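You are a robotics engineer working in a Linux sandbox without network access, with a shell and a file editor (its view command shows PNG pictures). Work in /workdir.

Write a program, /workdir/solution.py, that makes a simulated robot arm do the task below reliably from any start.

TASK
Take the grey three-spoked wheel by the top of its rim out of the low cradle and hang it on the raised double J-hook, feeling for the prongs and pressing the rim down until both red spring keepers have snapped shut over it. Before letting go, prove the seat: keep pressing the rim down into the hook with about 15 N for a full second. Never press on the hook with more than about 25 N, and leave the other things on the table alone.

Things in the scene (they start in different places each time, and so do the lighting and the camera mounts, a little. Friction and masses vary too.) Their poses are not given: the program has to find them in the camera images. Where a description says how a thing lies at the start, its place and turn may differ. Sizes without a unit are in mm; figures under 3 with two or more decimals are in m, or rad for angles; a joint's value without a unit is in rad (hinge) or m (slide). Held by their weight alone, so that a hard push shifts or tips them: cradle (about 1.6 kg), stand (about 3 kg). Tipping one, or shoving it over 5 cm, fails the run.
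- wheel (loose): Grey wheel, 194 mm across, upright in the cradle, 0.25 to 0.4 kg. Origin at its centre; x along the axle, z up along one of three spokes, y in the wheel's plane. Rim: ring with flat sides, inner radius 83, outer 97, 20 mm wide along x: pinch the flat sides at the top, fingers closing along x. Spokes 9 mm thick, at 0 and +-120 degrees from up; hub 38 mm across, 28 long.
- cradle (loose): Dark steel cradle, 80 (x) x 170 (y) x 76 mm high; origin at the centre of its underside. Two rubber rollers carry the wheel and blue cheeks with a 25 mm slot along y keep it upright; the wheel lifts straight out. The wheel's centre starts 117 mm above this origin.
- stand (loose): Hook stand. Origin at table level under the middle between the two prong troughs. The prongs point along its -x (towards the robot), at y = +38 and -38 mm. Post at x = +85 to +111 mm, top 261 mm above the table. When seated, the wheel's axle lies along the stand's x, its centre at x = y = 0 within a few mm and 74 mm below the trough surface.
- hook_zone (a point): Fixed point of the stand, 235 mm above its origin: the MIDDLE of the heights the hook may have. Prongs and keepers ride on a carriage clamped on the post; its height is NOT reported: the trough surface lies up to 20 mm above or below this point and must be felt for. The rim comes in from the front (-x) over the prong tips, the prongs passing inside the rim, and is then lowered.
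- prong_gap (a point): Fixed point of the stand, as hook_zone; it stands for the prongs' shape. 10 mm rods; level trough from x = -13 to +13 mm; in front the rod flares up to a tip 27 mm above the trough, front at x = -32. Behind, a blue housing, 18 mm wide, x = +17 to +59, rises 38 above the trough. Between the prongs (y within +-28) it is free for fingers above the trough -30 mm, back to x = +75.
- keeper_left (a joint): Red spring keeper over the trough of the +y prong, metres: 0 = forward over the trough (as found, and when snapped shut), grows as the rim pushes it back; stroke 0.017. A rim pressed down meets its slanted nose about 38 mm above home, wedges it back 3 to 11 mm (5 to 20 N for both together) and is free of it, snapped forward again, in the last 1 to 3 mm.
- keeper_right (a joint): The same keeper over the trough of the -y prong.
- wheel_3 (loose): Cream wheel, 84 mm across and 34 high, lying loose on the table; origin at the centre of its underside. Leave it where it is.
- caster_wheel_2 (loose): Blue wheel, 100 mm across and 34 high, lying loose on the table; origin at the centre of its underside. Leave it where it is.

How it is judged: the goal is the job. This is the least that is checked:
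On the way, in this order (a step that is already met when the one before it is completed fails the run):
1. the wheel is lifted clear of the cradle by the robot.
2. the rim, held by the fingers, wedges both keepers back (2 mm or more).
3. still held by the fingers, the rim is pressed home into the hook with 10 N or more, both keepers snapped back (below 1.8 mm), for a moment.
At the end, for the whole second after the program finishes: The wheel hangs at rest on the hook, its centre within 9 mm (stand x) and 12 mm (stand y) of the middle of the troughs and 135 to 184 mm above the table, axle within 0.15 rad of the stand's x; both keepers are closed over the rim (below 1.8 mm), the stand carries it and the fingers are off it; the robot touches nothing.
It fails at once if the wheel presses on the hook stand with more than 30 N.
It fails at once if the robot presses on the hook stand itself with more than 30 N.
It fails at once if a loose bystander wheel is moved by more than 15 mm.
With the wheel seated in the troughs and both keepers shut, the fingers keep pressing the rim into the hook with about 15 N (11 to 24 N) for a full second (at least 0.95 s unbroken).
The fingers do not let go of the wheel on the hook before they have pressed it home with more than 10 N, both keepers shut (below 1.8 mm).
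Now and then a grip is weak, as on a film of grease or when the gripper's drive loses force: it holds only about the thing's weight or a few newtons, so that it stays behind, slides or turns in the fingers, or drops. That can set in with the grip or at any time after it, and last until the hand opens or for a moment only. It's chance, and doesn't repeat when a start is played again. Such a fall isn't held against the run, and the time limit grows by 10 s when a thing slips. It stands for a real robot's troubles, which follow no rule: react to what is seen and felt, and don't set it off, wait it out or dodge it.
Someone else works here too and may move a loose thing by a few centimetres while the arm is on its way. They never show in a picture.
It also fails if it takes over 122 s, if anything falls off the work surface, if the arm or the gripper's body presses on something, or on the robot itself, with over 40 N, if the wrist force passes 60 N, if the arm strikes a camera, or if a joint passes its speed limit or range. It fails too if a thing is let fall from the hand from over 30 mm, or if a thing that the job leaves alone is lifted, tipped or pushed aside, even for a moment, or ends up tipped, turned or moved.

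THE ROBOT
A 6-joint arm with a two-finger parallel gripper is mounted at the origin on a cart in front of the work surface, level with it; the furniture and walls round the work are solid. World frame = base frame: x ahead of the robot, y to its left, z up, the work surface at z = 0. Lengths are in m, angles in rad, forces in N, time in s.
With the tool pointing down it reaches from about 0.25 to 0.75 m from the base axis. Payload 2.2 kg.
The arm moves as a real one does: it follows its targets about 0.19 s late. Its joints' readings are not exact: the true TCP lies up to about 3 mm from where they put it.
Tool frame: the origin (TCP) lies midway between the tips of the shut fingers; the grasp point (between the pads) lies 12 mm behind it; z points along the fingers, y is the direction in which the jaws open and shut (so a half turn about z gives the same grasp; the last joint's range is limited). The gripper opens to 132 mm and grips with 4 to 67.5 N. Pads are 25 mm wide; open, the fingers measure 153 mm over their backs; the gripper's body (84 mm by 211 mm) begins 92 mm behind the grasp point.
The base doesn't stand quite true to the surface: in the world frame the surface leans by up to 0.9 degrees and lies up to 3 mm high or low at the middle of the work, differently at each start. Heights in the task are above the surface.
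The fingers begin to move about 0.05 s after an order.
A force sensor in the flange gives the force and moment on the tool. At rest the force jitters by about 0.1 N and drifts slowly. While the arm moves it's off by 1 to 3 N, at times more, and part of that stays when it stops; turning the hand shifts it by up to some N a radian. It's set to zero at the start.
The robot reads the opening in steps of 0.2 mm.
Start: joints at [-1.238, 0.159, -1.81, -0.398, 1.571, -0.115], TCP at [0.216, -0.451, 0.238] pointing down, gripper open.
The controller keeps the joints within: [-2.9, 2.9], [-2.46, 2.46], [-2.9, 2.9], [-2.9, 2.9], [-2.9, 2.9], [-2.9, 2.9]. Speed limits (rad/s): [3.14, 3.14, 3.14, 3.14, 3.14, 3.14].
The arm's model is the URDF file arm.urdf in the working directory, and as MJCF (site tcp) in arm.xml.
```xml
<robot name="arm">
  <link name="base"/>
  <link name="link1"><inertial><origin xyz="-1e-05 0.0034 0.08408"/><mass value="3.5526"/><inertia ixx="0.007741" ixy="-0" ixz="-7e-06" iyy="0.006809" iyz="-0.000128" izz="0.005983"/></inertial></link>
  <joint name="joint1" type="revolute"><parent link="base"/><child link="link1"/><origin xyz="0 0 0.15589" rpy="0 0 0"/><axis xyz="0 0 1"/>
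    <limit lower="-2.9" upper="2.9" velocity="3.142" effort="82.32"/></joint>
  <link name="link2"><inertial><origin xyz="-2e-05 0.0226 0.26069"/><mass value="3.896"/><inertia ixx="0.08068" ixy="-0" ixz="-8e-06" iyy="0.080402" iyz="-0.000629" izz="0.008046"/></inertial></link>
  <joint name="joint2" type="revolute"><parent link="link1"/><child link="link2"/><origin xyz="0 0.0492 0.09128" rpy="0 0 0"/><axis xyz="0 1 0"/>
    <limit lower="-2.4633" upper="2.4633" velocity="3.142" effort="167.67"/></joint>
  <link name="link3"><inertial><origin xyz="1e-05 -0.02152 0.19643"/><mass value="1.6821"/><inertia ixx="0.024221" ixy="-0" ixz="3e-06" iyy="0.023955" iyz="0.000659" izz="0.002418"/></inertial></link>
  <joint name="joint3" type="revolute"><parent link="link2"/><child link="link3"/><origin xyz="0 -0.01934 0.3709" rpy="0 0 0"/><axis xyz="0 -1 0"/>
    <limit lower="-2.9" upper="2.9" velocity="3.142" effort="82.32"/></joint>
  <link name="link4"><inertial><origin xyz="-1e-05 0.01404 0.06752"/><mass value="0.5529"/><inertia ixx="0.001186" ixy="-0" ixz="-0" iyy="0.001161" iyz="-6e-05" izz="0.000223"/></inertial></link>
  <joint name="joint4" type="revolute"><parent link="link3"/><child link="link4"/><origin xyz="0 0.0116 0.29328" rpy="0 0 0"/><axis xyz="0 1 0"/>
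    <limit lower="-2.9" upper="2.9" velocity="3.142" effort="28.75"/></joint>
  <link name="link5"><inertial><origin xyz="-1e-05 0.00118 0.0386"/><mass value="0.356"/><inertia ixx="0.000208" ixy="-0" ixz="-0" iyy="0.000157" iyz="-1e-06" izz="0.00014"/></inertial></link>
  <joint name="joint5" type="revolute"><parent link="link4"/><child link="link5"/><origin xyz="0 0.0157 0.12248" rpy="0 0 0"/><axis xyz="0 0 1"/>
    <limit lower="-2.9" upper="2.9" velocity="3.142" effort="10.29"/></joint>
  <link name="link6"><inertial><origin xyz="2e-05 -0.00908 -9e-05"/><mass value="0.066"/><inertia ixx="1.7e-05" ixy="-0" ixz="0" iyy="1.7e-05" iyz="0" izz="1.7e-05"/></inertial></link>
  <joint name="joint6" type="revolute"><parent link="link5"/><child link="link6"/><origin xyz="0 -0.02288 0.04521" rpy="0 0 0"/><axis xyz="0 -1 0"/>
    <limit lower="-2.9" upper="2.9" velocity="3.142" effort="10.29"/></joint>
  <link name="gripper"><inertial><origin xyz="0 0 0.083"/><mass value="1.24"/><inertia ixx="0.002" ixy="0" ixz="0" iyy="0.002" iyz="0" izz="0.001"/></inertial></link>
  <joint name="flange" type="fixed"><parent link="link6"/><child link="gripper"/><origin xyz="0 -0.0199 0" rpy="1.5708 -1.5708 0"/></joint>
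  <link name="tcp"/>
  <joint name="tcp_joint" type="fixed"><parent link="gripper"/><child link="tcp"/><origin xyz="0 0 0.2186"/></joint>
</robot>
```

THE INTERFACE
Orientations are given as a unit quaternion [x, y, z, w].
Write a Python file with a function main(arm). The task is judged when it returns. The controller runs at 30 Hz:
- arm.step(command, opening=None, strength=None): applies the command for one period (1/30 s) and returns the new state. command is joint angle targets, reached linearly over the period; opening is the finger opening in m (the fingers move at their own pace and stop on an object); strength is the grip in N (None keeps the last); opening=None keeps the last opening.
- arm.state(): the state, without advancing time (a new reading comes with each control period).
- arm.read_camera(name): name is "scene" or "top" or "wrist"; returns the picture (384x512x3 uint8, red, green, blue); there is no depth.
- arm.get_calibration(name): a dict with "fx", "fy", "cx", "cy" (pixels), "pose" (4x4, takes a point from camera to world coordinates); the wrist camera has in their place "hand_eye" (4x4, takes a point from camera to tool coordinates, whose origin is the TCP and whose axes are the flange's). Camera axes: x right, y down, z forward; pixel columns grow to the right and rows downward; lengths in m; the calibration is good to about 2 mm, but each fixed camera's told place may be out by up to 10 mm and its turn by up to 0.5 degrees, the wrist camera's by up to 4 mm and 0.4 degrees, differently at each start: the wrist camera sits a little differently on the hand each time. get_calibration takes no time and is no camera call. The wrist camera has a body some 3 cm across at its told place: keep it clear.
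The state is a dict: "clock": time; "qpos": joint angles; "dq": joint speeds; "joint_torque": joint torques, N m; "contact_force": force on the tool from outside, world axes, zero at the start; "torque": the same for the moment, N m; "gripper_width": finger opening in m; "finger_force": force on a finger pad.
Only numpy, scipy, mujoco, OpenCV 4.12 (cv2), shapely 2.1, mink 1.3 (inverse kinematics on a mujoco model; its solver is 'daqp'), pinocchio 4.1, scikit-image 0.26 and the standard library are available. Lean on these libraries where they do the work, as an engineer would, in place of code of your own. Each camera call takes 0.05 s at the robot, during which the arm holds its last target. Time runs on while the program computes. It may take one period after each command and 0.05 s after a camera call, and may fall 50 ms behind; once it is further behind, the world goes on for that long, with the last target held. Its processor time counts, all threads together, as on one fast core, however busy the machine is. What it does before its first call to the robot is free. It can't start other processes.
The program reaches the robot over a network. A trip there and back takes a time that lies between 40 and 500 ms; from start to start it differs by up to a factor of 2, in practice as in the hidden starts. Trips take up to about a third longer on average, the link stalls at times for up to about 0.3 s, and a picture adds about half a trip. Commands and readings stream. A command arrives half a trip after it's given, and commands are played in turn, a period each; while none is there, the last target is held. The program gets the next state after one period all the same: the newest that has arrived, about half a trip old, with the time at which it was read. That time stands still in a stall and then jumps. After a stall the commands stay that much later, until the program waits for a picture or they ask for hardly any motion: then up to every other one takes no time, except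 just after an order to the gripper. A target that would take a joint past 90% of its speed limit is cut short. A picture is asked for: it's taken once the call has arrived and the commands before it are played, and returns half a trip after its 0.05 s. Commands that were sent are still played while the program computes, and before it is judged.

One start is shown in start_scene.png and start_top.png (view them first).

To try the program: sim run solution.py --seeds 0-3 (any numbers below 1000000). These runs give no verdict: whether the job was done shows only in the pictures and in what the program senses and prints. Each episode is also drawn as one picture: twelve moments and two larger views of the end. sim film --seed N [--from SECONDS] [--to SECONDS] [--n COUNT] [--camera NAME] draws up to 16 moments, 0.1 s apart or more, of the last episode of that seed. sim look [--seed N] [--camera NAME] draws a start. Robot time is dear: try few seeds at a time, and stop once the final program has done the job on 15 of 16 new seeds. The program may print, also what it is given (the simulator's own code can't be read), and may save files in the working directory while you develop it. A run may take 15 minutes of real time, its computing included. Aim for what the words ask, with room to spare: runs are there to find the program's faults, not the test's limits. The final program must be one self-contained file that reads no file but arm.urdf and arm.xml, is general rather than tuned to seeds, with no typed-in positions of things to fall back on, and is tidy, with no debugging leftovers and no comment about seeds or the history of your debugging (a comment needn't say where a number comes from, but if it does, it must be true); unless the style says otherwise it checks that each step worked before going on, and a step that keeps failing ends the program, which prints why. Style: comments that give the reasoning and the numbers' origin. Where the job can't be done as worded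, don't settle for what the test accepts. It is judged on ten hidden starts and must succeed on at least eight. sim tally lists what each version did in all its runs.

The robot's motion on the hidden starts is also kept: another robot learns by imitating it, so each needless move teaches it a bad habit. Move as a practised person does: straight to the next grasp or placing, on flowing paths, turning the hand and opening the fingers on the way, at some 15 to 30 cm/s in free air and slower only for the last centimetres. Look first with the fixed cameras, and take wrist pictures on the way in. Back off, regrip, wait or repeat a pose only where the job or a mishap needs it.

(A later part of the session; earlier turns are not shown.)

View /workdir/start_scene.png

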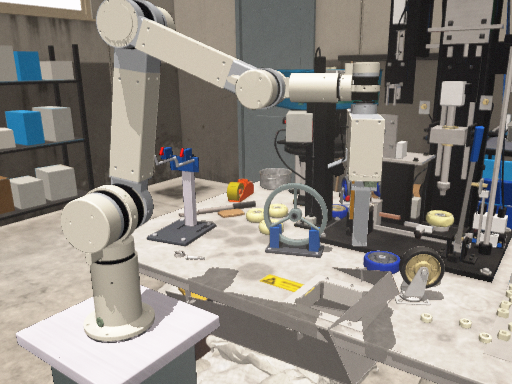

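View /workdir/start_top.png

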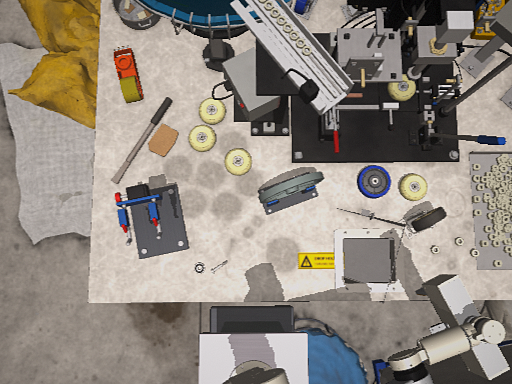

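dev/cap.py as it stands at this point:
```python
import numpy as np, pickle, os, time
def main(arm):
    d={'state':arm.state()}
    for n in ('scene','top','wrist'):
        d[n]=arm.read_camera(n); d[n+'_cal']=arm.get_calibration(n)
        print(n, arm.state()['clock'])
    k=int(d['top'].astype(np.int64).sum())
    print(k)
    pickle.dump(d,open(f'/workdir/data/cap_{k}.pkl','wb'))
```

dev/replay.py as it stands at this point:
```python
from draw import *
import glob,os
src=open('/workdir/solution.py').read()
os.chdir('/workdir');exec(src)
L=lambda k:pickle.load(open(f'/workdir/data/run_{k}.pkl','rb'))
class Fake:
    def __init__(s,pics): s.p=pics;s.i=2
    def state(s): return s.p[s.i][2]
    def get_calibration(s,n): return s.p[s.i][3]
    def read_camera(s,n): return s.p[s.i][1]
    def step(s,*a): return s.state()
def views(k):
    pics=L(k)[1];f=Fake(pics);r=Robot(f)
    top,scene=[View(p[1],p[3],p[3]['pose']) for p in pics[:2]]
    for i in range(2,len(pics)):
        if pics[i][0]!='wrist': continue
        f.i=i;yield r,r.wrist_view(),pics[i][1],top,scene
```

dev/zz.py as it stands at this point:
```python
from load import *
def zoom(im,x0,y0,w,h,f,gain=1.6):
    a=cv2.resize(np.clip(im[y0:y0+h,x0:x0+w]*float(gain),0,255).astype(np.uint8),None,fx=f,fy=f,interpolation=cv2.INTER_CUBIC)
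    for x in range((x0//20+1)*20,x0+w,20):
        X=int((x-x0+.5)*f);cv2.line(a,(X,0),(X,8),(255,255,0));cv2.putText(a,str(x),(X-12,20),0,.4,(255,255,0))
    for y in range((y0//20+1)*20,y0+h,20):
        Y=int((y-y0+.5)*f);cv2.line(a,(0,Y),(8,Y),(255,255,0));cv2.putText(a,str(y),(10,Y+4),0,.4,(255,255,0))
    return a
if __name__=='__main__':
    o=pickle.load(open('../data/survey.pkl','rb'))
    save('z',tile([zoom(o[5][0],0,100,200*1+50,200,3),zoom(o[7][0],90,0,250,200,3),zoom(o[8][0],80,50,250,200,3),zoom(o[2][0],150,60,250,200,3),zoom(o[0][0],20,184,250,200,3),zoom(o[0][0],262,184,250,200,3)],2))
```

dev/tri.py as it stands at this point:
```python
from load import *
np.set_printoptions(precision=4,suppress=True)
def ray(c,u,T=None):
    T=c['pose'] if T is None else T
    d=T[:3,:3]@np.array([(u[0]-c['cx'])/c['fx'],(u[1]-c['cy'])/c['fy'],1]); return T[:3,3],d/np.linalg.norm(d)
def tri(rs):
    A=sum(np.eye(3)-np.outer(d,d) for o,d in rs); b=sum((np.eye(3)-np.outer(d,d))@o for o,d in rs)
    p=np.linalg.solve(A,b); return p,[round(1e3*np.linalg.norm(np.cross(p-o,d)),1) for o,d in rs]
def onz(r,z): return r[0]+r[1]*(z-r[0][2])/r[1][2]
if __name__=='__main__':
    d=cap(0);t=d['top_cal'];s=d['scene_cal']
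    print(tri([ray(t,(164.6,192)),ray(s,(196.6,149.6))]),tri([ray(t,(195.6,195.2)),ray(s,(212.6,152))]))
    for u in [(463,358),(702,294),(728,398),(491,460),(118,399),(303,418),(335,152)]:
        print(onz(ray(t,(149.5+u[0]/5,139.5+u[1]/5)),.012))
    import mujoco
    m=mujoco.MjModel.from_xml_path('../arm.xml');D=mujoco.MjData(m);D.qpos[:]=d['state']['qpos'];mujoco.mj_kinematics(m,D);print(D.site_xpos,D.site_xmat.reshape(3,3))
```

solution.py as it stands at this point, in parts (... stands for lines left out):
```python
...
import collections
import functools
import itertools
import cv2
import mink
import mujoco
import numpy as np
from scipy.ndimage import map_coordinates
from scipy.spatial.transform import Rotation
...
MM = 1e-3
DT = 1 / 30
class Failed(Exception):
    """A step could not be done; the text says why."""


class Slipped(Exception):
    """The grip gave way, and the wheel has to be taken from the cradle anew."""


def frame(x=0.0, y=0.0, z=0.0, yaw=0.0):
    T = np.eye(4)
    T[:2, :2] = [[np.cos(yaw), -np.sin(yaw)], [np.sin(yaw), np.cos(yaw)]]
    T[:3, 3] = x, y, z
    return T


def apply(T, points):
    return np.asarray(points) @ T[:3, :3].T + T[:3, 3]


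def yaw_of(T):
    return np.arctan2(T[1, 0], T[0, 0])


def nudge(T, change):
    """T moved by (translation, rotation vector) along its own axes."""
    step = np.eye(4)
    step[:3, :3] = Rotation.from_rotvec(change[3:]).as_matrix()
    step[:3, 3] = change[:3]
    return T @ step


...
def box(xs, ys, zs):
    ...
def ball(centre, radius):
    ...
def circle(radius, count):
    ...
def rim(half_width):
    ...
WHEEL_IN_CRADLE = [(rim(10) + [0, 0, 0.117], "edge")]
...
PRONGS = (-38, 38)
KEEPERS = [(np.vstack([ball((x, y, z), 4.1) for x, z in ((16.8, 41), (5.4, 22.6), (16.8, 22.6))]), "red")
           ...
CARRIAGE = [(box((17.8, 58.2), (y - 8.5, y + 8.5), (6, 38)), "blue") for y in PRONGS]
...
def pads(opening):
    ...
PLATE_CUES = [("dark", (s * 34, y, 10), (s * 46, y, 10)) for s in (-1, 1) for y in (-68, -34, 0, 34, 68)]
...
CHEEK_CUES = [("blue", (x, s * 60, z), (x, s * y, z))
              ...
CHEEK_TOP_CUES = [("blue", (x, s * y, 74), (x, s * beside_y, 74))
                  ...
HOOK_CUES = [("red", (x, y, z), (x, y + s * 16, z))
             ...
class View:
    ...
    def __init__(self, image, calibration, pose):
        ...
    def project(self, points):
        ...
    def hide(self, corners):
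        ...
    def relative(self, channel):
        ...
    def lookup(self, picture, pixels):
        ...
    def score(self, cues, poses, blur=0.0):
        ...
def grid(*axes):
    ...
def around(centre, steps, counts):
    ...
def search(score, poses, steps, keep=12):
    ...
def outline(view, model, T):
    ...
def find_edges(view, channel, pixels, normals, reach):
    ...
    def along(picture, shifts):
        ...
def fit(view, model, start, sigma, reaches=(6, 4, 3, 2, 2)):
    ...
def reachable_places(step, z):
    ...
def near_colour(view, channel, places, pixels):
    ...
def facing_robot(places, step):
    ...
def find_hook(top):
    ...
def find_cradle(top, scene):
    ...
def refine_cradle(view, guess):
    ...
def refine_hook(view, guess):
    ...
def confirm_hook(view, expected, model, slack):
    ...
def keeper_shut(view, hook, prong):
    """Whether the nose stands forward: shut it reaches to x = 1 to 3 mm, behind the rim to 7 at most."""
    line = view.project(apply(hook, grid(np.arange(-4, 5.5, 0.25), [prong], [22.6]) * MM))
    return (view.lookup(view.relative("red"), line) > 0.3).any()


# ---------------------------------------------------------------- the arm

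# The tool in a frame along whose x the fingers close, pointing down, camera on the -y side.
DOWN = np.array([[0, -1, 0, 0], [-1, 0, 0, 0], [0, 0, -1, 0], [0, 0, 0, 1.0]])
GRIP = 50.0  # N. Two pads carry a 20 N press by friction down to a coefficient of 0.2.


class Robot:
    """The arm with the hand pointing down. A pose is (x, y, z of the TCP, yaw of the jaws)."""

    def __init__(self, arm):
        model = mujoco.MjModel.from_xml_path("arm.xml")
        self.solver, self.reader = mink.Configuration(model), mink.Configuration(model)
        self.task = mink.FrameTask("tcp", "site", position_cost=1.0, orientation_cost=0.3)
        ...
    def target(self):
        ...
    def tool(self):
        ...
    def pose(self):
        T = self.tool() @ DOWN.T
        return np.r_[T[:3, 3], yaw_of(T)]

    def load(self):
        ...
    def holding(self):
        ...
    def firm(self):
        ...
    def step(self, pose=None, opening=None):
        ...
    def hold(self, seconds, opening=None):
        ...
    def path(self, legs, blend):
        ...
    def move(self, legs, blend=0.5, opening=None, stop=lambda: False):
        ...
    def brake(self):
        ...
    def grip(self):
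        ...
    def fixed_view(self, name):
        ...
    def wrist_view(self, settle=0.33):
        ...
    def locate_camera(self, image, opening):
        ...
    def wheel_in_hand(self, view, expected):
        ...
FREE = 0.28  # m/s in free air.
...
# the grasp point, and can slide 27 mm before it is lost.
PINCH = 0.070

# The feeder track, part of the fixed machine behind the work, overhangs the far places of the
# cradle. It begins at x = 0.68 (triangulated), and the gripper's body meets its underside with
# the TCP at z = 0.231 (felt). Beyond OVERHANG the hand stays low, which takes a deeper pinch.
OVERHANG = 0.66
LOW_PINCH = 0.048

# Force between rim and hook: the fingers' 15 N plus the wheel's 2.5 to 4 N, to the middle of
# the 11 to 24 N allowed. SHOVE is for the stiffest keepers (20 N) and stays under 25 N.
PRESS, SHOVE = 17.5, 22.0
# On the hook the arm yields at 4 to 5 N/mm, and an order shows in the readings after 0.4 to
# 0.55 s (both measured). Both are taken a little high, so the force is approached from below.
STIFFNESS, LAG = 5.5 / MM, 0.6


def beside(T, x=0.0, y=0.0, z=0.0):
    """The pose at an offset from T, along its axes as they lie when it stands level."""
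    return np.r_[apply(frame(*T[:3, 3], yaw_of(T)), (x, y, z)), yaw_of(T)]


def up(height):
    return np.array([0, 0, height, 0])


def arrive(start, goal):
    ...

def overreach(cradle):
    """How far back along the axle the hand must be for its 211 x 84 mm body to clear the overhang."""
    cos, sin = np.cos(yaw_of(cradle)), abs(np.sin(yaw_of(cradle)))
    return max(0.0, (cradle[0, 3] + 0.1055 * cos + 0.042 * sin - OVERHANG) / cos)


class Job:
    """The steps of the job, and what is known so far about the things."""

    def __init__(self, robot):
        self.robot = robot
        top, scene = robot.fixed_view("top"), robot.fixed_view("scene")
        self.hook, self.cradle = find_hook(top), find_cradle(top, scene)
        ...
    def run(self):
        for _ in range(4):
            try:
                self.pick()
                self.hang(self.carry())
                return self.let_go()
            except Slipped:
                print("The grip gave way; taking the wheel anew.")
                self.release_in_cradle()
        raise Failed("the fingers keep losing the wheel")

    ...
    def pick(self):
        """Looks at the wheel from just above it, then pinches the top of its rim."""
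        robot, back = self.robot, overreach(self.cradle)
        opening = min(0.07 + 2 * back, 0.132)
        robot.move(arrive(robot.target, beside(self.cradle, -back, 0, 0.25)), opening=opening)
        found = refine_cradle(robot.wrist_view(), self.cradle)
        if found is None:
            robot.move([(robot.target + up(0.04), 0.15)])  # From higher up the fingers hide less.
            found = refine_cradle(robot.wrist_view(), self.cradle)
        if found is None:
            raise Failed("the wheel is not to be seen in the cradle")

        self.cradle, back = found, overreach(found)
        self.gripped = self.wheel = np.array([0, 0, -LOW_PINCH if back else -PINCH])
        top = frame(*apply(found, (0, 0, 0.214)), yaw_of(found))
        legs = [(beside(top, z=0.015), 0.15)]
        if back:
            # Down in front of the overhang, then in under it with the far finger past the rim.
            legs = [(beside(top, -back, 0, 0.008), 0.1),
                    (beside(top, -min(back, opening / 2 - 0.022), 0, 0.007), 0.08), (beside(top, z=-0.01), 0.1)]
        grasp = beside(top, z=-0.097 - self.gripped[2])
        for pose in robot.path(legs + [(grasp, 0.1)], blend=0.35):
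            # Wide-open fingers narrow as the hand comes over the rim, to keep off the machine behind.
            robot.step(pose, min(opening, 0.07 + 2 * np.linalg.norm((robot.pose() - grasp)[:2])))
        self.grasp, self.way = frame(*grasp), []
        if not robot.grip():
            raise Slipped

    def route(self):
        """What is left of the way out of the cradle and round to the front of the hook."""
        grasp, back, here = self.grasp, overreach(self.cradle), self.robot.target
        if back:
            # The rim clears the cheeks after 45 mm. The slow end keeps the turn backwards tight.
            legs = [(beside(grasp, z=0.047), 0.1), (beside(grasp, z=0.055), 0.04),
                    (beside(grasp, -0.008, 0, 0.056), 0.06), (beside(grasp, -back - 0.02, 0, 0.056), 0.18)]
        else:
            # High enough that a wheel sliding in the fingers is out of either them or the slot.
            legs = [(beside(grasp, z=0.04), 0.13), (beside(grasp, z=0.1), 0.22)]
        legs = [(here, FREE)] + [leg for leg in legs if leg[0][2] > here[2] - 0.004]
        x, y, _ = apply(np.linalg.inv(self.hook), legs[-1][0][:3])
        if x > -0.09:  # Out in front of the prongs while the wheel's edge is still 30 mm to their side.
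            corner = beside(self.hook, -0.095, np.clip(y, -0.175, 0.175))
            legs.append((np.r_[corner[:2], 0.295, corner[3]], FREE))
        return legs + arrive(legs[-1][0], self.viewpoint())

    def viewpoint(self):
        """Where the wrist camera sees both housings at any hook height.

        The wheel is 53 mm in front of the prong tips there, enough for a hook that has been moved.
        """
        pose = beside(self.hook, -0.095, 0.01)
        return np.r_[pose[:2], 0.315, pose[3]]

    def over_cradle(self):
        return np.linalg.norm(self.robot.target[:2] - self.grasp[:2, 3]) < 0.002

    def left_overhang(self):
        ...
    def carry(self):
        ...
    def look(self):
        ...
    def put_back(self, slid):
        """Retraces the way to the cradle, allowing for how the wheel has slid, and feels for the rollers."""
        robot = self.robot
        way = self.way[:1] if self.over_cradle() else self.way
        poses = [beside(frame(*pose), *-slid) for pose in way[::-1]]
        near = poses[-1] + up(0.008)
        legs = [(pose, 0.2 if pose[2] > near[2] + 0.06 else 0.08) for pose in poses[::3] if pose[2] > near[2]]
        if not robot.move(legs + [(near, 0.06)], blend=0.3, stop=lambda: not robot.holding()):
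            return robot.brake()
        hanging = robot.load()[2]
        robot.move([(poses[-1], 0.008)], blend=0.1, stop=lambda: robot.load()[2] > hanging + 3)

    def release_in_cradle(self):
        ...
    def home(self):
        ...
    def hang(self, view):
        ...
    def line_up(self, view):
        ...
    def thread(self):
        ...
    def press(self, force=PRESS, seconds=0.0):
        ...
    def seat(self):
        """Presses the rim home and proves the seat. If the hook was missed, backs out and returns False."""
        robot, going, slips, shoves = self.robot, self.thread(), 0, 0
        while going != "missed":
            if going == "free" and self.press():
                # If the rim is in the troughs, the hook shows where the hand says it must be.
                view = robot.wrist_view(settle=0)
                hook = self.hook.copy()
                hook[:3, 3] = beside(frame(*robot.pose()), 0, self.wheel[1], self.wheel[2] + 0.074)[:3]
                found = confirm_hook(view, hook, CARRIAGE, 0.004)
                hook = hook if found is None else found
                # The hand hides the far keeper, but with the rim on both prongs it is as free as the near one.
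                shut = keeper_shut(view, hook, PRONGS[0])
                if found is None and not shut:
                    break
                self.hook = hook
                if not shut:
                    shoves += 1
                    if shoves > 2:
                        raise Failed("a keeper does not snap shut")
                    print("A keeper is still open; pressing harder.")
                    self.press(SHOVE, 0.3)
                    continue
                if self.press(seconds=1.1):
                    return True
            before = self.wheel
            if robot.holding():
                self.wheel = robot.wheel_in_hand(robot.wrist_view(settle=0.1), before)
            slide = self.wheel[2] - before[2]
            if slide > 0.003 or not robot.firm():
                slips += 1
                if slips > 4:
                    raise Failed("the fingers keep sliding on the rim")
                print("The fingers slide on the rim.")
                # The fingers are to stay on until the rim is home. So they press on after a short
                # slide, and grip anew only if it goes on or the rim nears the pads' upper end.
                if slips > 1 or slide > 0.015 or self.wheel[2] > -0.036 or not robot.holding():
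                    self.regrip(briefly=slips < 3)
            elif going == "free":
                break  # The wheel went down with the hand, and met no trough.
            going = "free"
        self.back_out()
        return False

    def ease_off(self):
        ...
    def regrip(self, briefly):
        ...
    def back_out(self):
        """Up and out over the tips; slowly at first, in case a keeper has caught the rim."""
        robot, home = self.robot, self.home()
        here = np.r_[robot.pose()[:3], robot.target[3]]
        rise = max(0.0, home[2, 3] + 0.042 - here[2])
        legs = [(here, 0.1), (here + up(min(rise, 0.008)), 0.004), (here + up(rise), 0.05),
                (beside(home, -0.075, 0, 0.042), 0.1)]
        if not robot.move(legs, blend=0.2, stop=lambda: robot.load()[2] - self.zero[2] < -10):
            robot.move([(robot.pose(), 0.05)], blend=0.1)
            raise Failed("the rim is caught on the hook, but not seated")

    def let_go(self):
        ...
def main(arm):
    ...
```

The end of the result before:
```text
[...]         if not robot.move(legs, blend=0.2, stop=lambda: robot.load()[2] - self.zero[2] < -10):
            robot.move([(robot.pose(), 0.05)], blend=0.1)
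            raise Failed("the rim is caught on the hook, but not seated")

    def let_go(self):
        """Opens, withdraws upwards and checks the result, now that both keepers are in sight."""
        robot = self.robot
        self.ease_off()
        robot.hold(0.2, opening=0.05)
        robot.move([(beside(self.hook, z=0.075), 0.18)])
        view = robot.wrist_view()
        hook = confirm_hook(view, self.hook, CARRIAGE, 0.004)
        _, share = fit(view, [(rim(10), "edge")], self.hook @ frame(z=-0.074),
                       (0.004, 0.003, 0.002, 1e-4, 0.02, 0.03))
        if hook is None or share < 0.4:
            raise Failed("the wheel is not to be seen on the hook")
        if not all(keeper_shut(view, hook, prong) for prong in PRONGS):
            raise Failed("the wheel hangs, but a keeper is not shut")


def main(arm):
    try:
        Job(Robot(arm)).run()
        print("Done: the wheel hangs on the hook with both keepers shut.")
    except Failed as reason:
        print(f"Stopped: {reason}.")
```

```bash
cd /workdir; python3 - <<'E'
s=open('solution.py').read()
def rep(a,b):
    global s
    assert s.count(a)==1,a
    s=s.replace(a,b)
rep('''    """Whether the nose stands forward: shut it reaches to x = 1 to 3 mm, behind the rim to 7 at most."""
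''','''    """Whether the keeper's nose stands forward over the trough."""
    # Shut, its front shows at x = 1 to 3 mm; wedged behind the rim, at 7 mm or further back.
''')
rep('''# On the hook the arm yields at 4 to 5 N/mm, and an order shows in the readings after 0.4 to
# 0.55 s (both measured). Both are taken a little high, so the force is approached from below.''','''# On the hook the arm yields at 4 to 5 N/mm, and a network trip takes 0.2 to 0.35 s (both
# measured); the arm's own 0.19 s adds to that. Stiffness and lag are taken a little high, so
# that the force is approached from below.''')
rep('''                return self.let_go()
''','''                self.let_go()
                return
''')
rep('''        if not robot.move(legs + [(near, 0.06)], blend=0.3, stop=lambda: not robot.holding()):
            return robot.brake()
        hanging = robot.load()[2]
        robot.move([(poses[-1], 0.008)], blend=0.1, stop=lambda: robot.load()[2] > hanging + 3)
''','''        if robot.move(legs + [(near, 0.06)], blend=0.3, stop=lambda: not robot.holding()):
            hanging = robot.load()[2]
            robot.move([(poses[-1], 0.008)], blend=0.1, stop=lambda: robot.load()[2] > hanging + 3)
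        else:
            robot.brake()
''')
rep('''            if slide > 0.003 or not robot.firm():
''','''            borne = going == "free" and robot.load()[2] - self.zero[2] > 4  # More than the wheel weighs.
            if slide > 0.003 or borne or not robot.firm():
''')
open('solution.py','w').write(s)
E
sim run solution.py --seeds 100-107
```

```text
seed 100: ran (23.07 s, 0.42 s of it while the program computed)
  peaks (forces smoothed over 0.04 s; joint_speed as a share of its limit): {'wrist_N': 16.17, 'joint_speed': 0.22}
  printed:
    Done: the wheel hangs on the hook with both keepers shut.
seed 101: ran (22.7 s, 0.5 s of it while the program computed)
  peaks (forces smoothed over 0.04 s; joint_speed as a share of its limit): {'wrist_N': 15.85, 'joint_speed': 0.3}
  printed:
    Done: the wheel hangs on the hook with both keepers shut.
seed 102: ran (21.9 s, 0.5 s of it while the program computed)
  peaks (forces smoothed over 0.04 s; joint_speed as a share of its limit): {'wrist_N': 15.28, 'joint_speed': 0.36}
  printed:
    Done: the wheel hangs on the hook with both keepers shut.
seed 103: ran (27.3 s, 0.62 s of it while the program computed)
  peaks (forces smoothed over 0.04 s; joint_speed as a share of its limit): {'wrist_N': 16.5, 'joint_speed': 0.22}; upsets: ['stand was moved 18 mm at 10.7 s']
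  printed:
    The hook is not where it was; looking again.
    Done: the wheel hangs on the hook with both keepers shut.
seed 104: ran (22.08 s, 0.35 s of it while the program computed)
  peaks (forces smoothed over 0.04 s; joint_speed as a share of its limit): {'wrist_N': 15.33, 'joint_speed': 0.33}
  printed:
    Done: the wheel hangs on the hook with both keepers shut.
seed 105: ran (22.7 s, 0.43 s of it while the program computed)
  peaks (forces smoothed over 0.04 s; joint_speed as a share of its limit): {'wrist_N': 13.78, 'joint_speed': 0.29}
  printed:
    Done: the wheel hangs on the hook with both keepers shut.
seed 106: ran (23.01 s, 0.43 s of it while the program computed)
  peaks (forces smoothed over 0.04 s; joint_speed as a share of its limit): {'wrist_N': 15.31, 'joint_speed': 0.33}
  printed:
    Done: the wheel hangs on the hook with both keepers shut.
seed 107: stopped at 5.70 s: the arm or the gripper's body pressed on something with over 40 N (gripper body/arm wrist3 on feeder_controller_c5) (5.7 s, 0.55 s of it while the program computed)
  peaks (forces smoothed over 0.04 s; joint_speed as a share of its limit): {'wrist_N': 49.74, 'joint_speed': 0.27}
seed 100 drawn, picture: /workdir/pics/film_62_100.png
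seed 101 drawn, picture: /workdir/pics/film_62_101.png
seed 102 drawn, picture: /workdir/pics/film_62_102.png
seed 103 drawn, picture: /workdir/pics/film_62_103.png
seed 104 drawn, picture: /workdir/pics/film_62_104.png
seed 105 drawn, picture: /workdir/pics/film_62_105.png
seed 106 drawn, picture: /workdir/pics/film_62_106.png
seed 107 drawn, picture: /workdir/pics/film_62_107.png
8 run
```

View /workdir/pics/film_62_107.png

View /workdir/pics/film_62_103.png

```bash
cd /workdir; sim run dev/cap.py --seeds 107 | tail -2; cd dev; cat > t9.py <<'E'
from replay import *
f=max(glob.glob('data/cap_*'),key=os.path.getmtime);d=pickle.load(open(f,'rb'))
top,scene=[View(d[n],d[n+'_cal'],d[n+'_cal']['pose']) for n in('top','scene')]
C=find_cradle(top,scene);print(f,P(C),overreach(C),P(find_hook(top)))
from zz import zoom
log,n0,home,f0,ims,hid=pickle.load(open('data/exp1.pkl','rb'))
save('z',tile([zoom(d['top'],200,30,160,200,5,1),zoom(ims[1],250,60,160,200,5,1.3)],2))
from tri import *
t=cap(0)['top_cal'];s=cap(0)['scene_cal']
for n,u,z in[('box near top',(261,106),.403),('box left top',(234,57),.403),('box right top',(291,90),.403),('box near bot',(261,116),.312),('box right bot',(291,102),.312),('plate L',(269,89),.446),('plate R',(312,89),.446)]: print(n,onz(ray(t,u),z))
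E
python3 t9.py
```

View /workdir/pics/z.png

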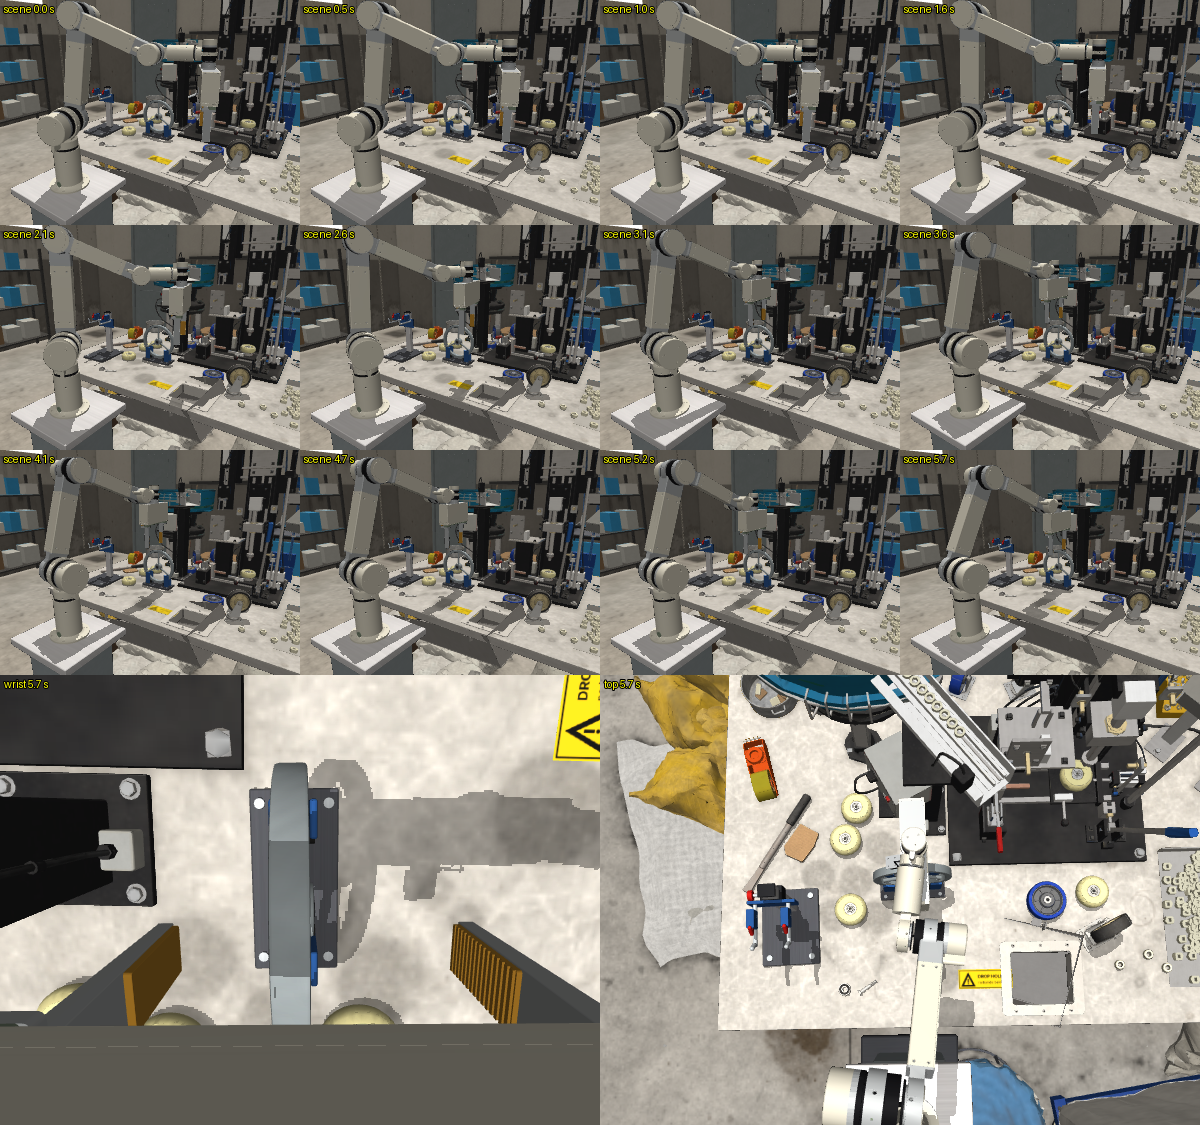

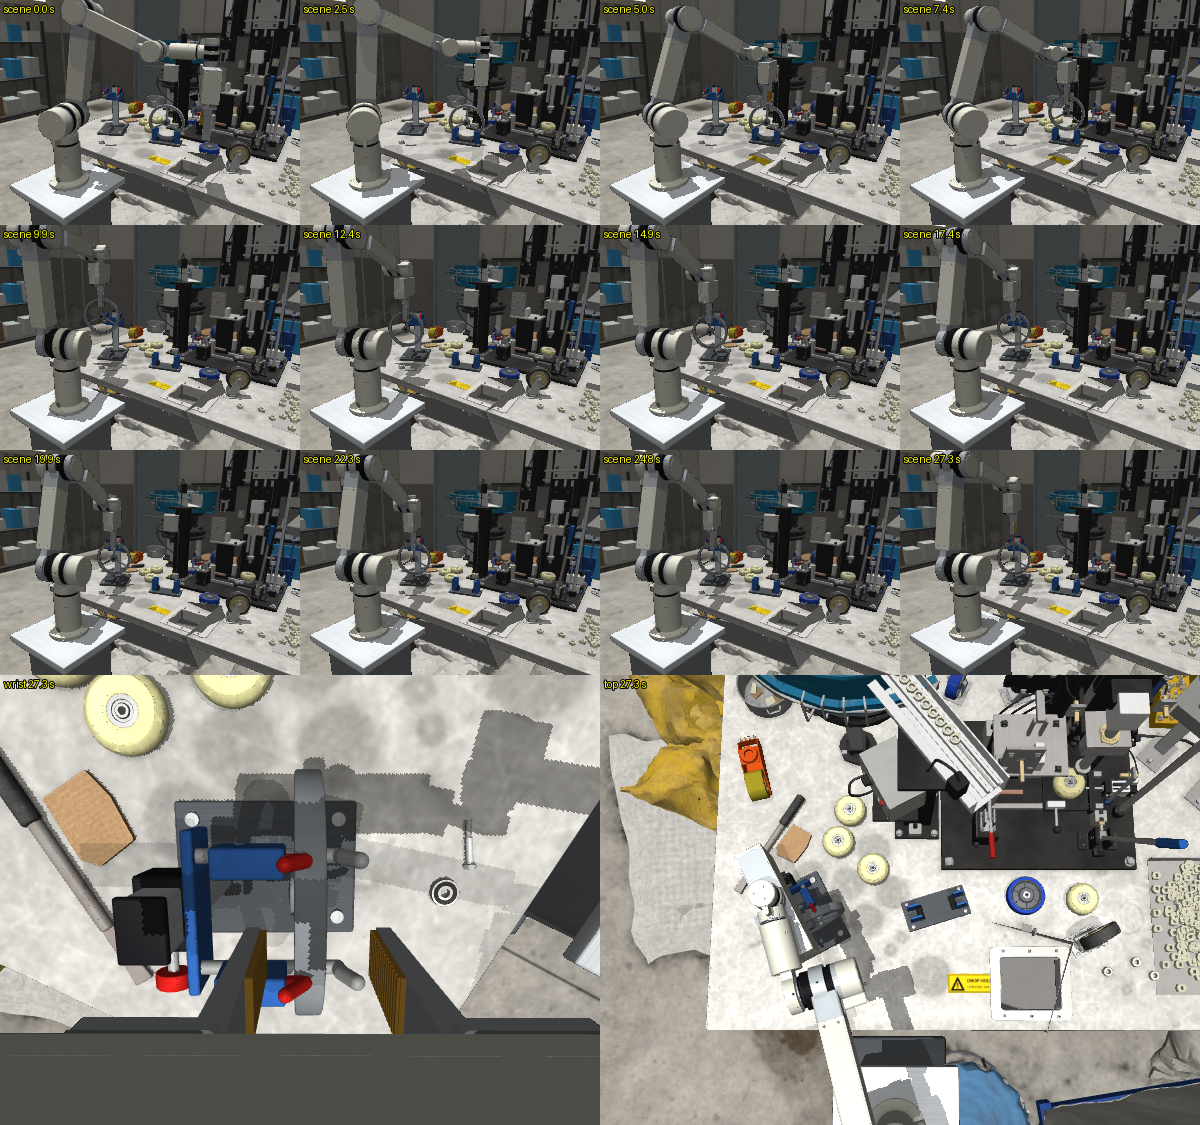

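```text
    73694355
1 run
data/cap_73694355.pkl [608.  -32.    0.    0.    0.    1.9] 0.05483949949284438 [458.  288.  235.    0.    0.    1.7]
box near top [0.7068 0.0056 0.403 ]
box left top [0.823  0.0671 0.403 ]
box right top [ 0.7441 -0.0623  0.403 ]
box near bot [0.7111 0.0054 0.312 ]
box right bot [ 0.7463 -0.0679  0.312 ]
plate L [ 0.731  -0.0118  0.446 ]
plate R [ 0.7308 -0.105   0.446 ]
```

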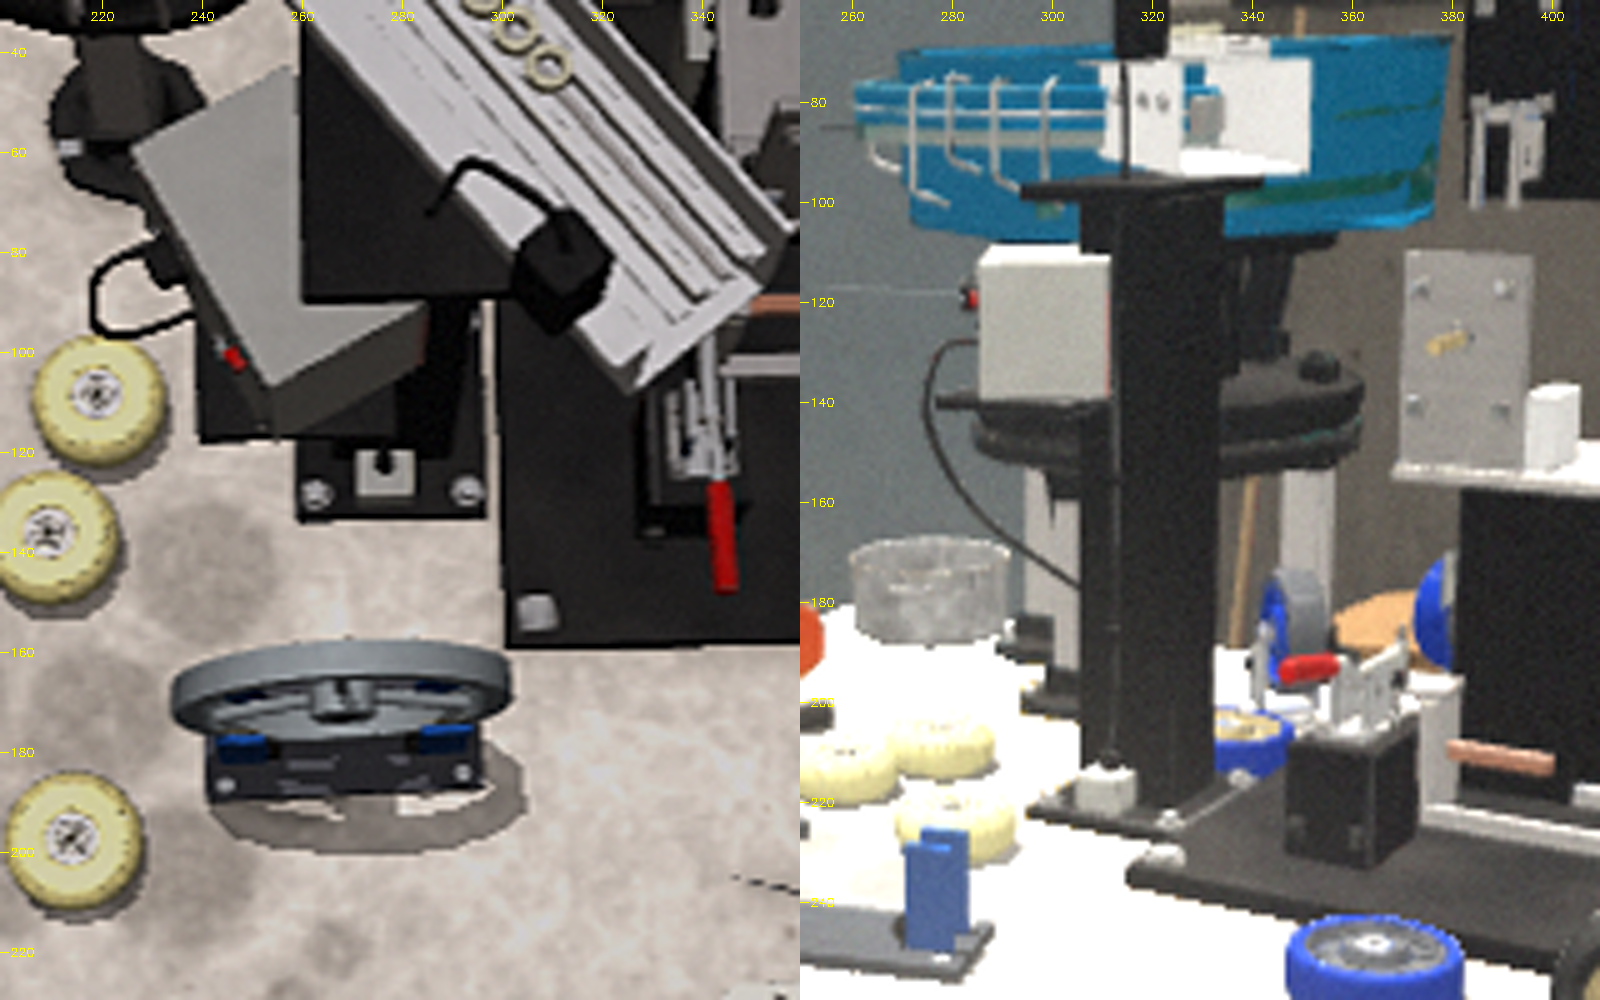

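```bash
cd /workdir; python3 - <<'E'
s=open('solution.py').read()
def rep(a,b,n=1):
    global s
    assert s.count(a)==n,(a,s.count(a))
    s=s.replace(a,b)
rep('''def frame(x=0.0, y=0.0, z=0.0, yaw=0.0):
    T = np.eye(4)
    T[:2, :2] = [[np.cos(yaw), -np.sin(yaw)], [np.sin(yaw), np.cos(yaw)]]
''','''def frame(x=0.0, y=0.0, z=0.0, yaw=0.0, lean=0.0):
    """A frame turned by yaw about the vertical, its z axis leaning towards its -x."""
    T = np.eye(4)
    T[:3, :3] = Rotation.from_euler("ZY", (yaw, -lean)).as_matrix()
''')
rep('''def nudge(''','''def pose_of(T):
    return np.r_[T[:3, 3], yaw_of(T), np.arcsin(T[2, 0])]


def nudge(''')
rep("A pose is (x, y, z of the TCP, yaw of the jaws).","A pose is (x, y, z of the TCP, yaw, lean), as for frame().")
rep('''        T = self.tool() @ DOWN.T
        return np.r_[T[:3, 3], yaw_of(T)]
''','''        return pose_of(self.tool() @ DOWN.T)
''')
rep('''LOW_PINCH = 0.048
''','''LOW_PINCH = 0.048
# Left of the track, the feeder's control box and its shelf begin at x = 0.707, from z = 0.3 up
# (triangulated). There the hand gains room by leaning back, and the wheel with it: 5 mm of play
# over the 45 mm of rim between the cheeks allow 0.11 rad, about a point 54 mm above the table.
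BOX_X, BOX_Y, BOX_Z = 0.707, -0.06, 0.3
MAX_LEAN, PIVOT = 0.1, 0.054
''')
rep('''    """The pose at an offset from T, along its axes as they lie when it stands level."""
    return np.r_[apply(frame(*T[:3, 3], yaw_of(T)), (x, y, z)), yaw_of(T)]
''','''    """The upright pose at an offset from T, along its axes as they lie when it stands level."""
    return pose_of(frame(*T[:3, 3], yaw_of(T)) @ frame(x, y, z))


def along(T, x=0.0, y=0.0, z=0.0):
    """The pose at an offset from T along its own axes, leaning as T does."""
    return pose_of(T @ frame(x, y, z))
''')
rep("np.array([0, 0, height, 0])","np.array([0, 0, height, 0, 0])")
rep('''class Job:''','''def lean_for(cradle):
    """How far the hand must lean back for its body, 60 mm thick at the ends, to clear the control box."""
    ends = apply(frame(*beside(cradle)), [(0.1055, -0.03, 0), (0.1055, 0.03, 0)])
    if ends[:, 1].max() < BOX_Y:
        return 0.0
    excess, lever = ends[:, 0].max() - BOX_X, BOX_Z - PIVOT
    if excess > MAX_LEAN * lever:
        raise Failed("the wheel stands too close to the machine for the hand to fit")
    return np.clip((excess + 0.01) / lever, 0, MAX_LEAN)  # 10 mm to spare where that can be had.


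class Job:''')
a=s.index("        self.cradle, back = found, overreach(found)");b=s.index("        self.grasp, self.way = frame(*grasp)")
s=s[:a]+'''        self.cradle, back, lean = found, overreach(found), lean_for(found)
        self.gripped = self.wheel = np.array([0, 0, -LOW_PINCH if back else -PINCH])
        top = frame(*apply(found, (0, 0, 0.214)), yaw_of(found))
        leaning_top = top @ frame(z=PIVOT - 0.214, lean=lean) @ frame(z=0.214 - PIVOT)
        legs = [(beside(top, z=0.015), 0.15)]
        if back:
            # Down in front of the overhang, then in under it with the far finger past the rim.
            aside = min(back, opening / 2 - 0.022)
            legs = [(beside(top, -back, 0, 0.008), 0.1), (pose_of(top @ frame(-aside, 0, 0.007, 0, lean)), 0.08),
                    (along(leaning_top, z=-0.01), 0.1)]
        grasp = along(leaning_top, z=-0.097 - self.gripped[2])
        for pose in robot.path(legs + [(grasp, 0.1)], blend=0.35):
            # Wide-open fingers narrow as the hand comes over the rim, to keep off the machine behind.
            robot.step(pose, min(opening, 0.07 + 2 * np.linalg.norm(robot.pose()[:2] - top[:2, 3])))
'''+s[b:]
rep('''legs = [(beside(grasp, z=0.047), 0.1), (beside(grasp, z=0.055), 0.04),
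                    (beside(grasp, -0.008, 0, 0.056), 0.06)''','''legs = [(along(grasp, z=0.047), 0.1), (along(grasp, z=0.055), 0.04),
                    (along(grasp, -0.008, 0, 0.056), 0.06)''')
rep("np.r_[corner[:2], 0.295, corner[3]]","np.r_[corner[:2], 0.295, corner[3:]]")
rep("np.r_[pose[:2], 0.315, pose[3]]","np.r_[pose[:2], 0.315, pose[3:]]")
rep("np.r_[robot.pose()[:3], robot.target[3]]","np.r_[robot.pose()[:3], robot.target[3:]]")
rep("np.linalg.norm(self.robot.target[:2] - self.grasp[:2, 3]) < 0.002","np.linalg.norm(apply(np.linalg.inv(self.grasp), self.robot.target[:3])[:2]) < 0.002")
rep("poses = [beside(frame(*pose), *-slid) for pose in way[::-1]]\n        near = poses[-1] + up(0.008)","poses = [along(frame(*pose), *-slid) for pose in way[::-1]]\n        near = along(frame(*poses[-1]), z=0.008)")
open('solution.py','w').write(s)
E
cat solution.py dev/wrap.py > dev/d.py; sim run dev/d.py --seeds 107,14 | grep -v drawn
```

```text
seed 107: ran (22.82 s, 0.65 s of it while the program computed)
  peaks (forces smoothed over 0.04 s; joint_speed as a share of its limit): {'wrist_N': 15.09, 'joint_speed': 0.27}
  printed:
      refine_cradle (([615.3, -22.5, -5.8], 0.02, 'shift', [7.3, 9.5, -5.8], -0.02), [1.0, 0.67, 0.17, 0.22, 0.67, 0.17])
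      wheel_in_hand ([0.0, 0.4, -45.7], [0.62, 0.94])
      refine_hook (([463.1, 300.5, 211.9], 0.02, 'shift', [5.1, 12.5, -23.1], -0.01), [0.87])
      wheel_in_hand ([0.0, 0.4, -45.8], [0.61, 0.97])
      confirm_hook ([-0.4, -1.2, 1.4], [0.96])
      thread free
      press (True, 17.5, [2.2, 0.5, 3.3], [-3.1, -2.1, 17.2, -0.6, 0.8, -0.0])
      confirm_hook ([-2.9, -0.7, -2.2], [0.9])
      keeper_shut (True, [])
      press (True, 19.3, [2.8, 0.7, 3.3], [-3.8, -3.9, 18.5, -0.9, 0.9, -0.0])
      confirm_hook ([0.4, 0.2, 0.2], [0.89])
      keeper_shut (True, [0.7])
      keeper_shut (True, [])
    Done: the wheel hangs on the hook with both keepers shut.
    log 340114_2111 low-ff samples 1 [(19.8167, 0.0)]
seed 14: ran (22.94 s, 0.68 s of it while the program computed)
  peaks (forces smoothed over 0.04 s; joint_speed as a share of its limit): {'wrist_N': 14.62, 'joint_speed': 0.28}
  printed:
      refine_cradle (([597.4, -26.1, -4.8], 0.3, 'shift', [10.8, -10.1, -4.8], -0.08), [1.0, 0.74, 0.34, 0.13, 0.09, 0.13])
      wheel_in_hand ([0.0, 0.3, -46.4], [0.75, 0.62])
      refine_hook (([474.9, 294.8, 236.7], -0.08, 'shift', [4.9, -15.2, 1.7], -0.06), [0.96])
      wheel_in_hand ([-0.0, 0.3, -46.5], [0.73, 0.55])
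      confirm_hook ([0.5, -0.7, -0.1], [0.9])
      thread free
      press (True, 17.9, [2.3, 0.7, 1.5], [-4.4, -3.0, 17.5, -0.6, 0.8, -0.1])
      confirm_hook ([-2.2, -0.8, -0.9], [0.9])
      keeper_shut (True, [])
      press (True, 19.4, [2.4, 0.7, 1.5], [-4.6, -3.3, 17.6, -0.7, 0.9, -0.0])
      confirm_hook ([0.3, 0.2, -0.1], [0.92])
      keeper_shut (True, [0.77])
      keeper_shut (True, [])
    Done: the wheel hangs on the hook with both keepers shut.
    log 323320_2124 low-ff samples 0 []
2 run
```

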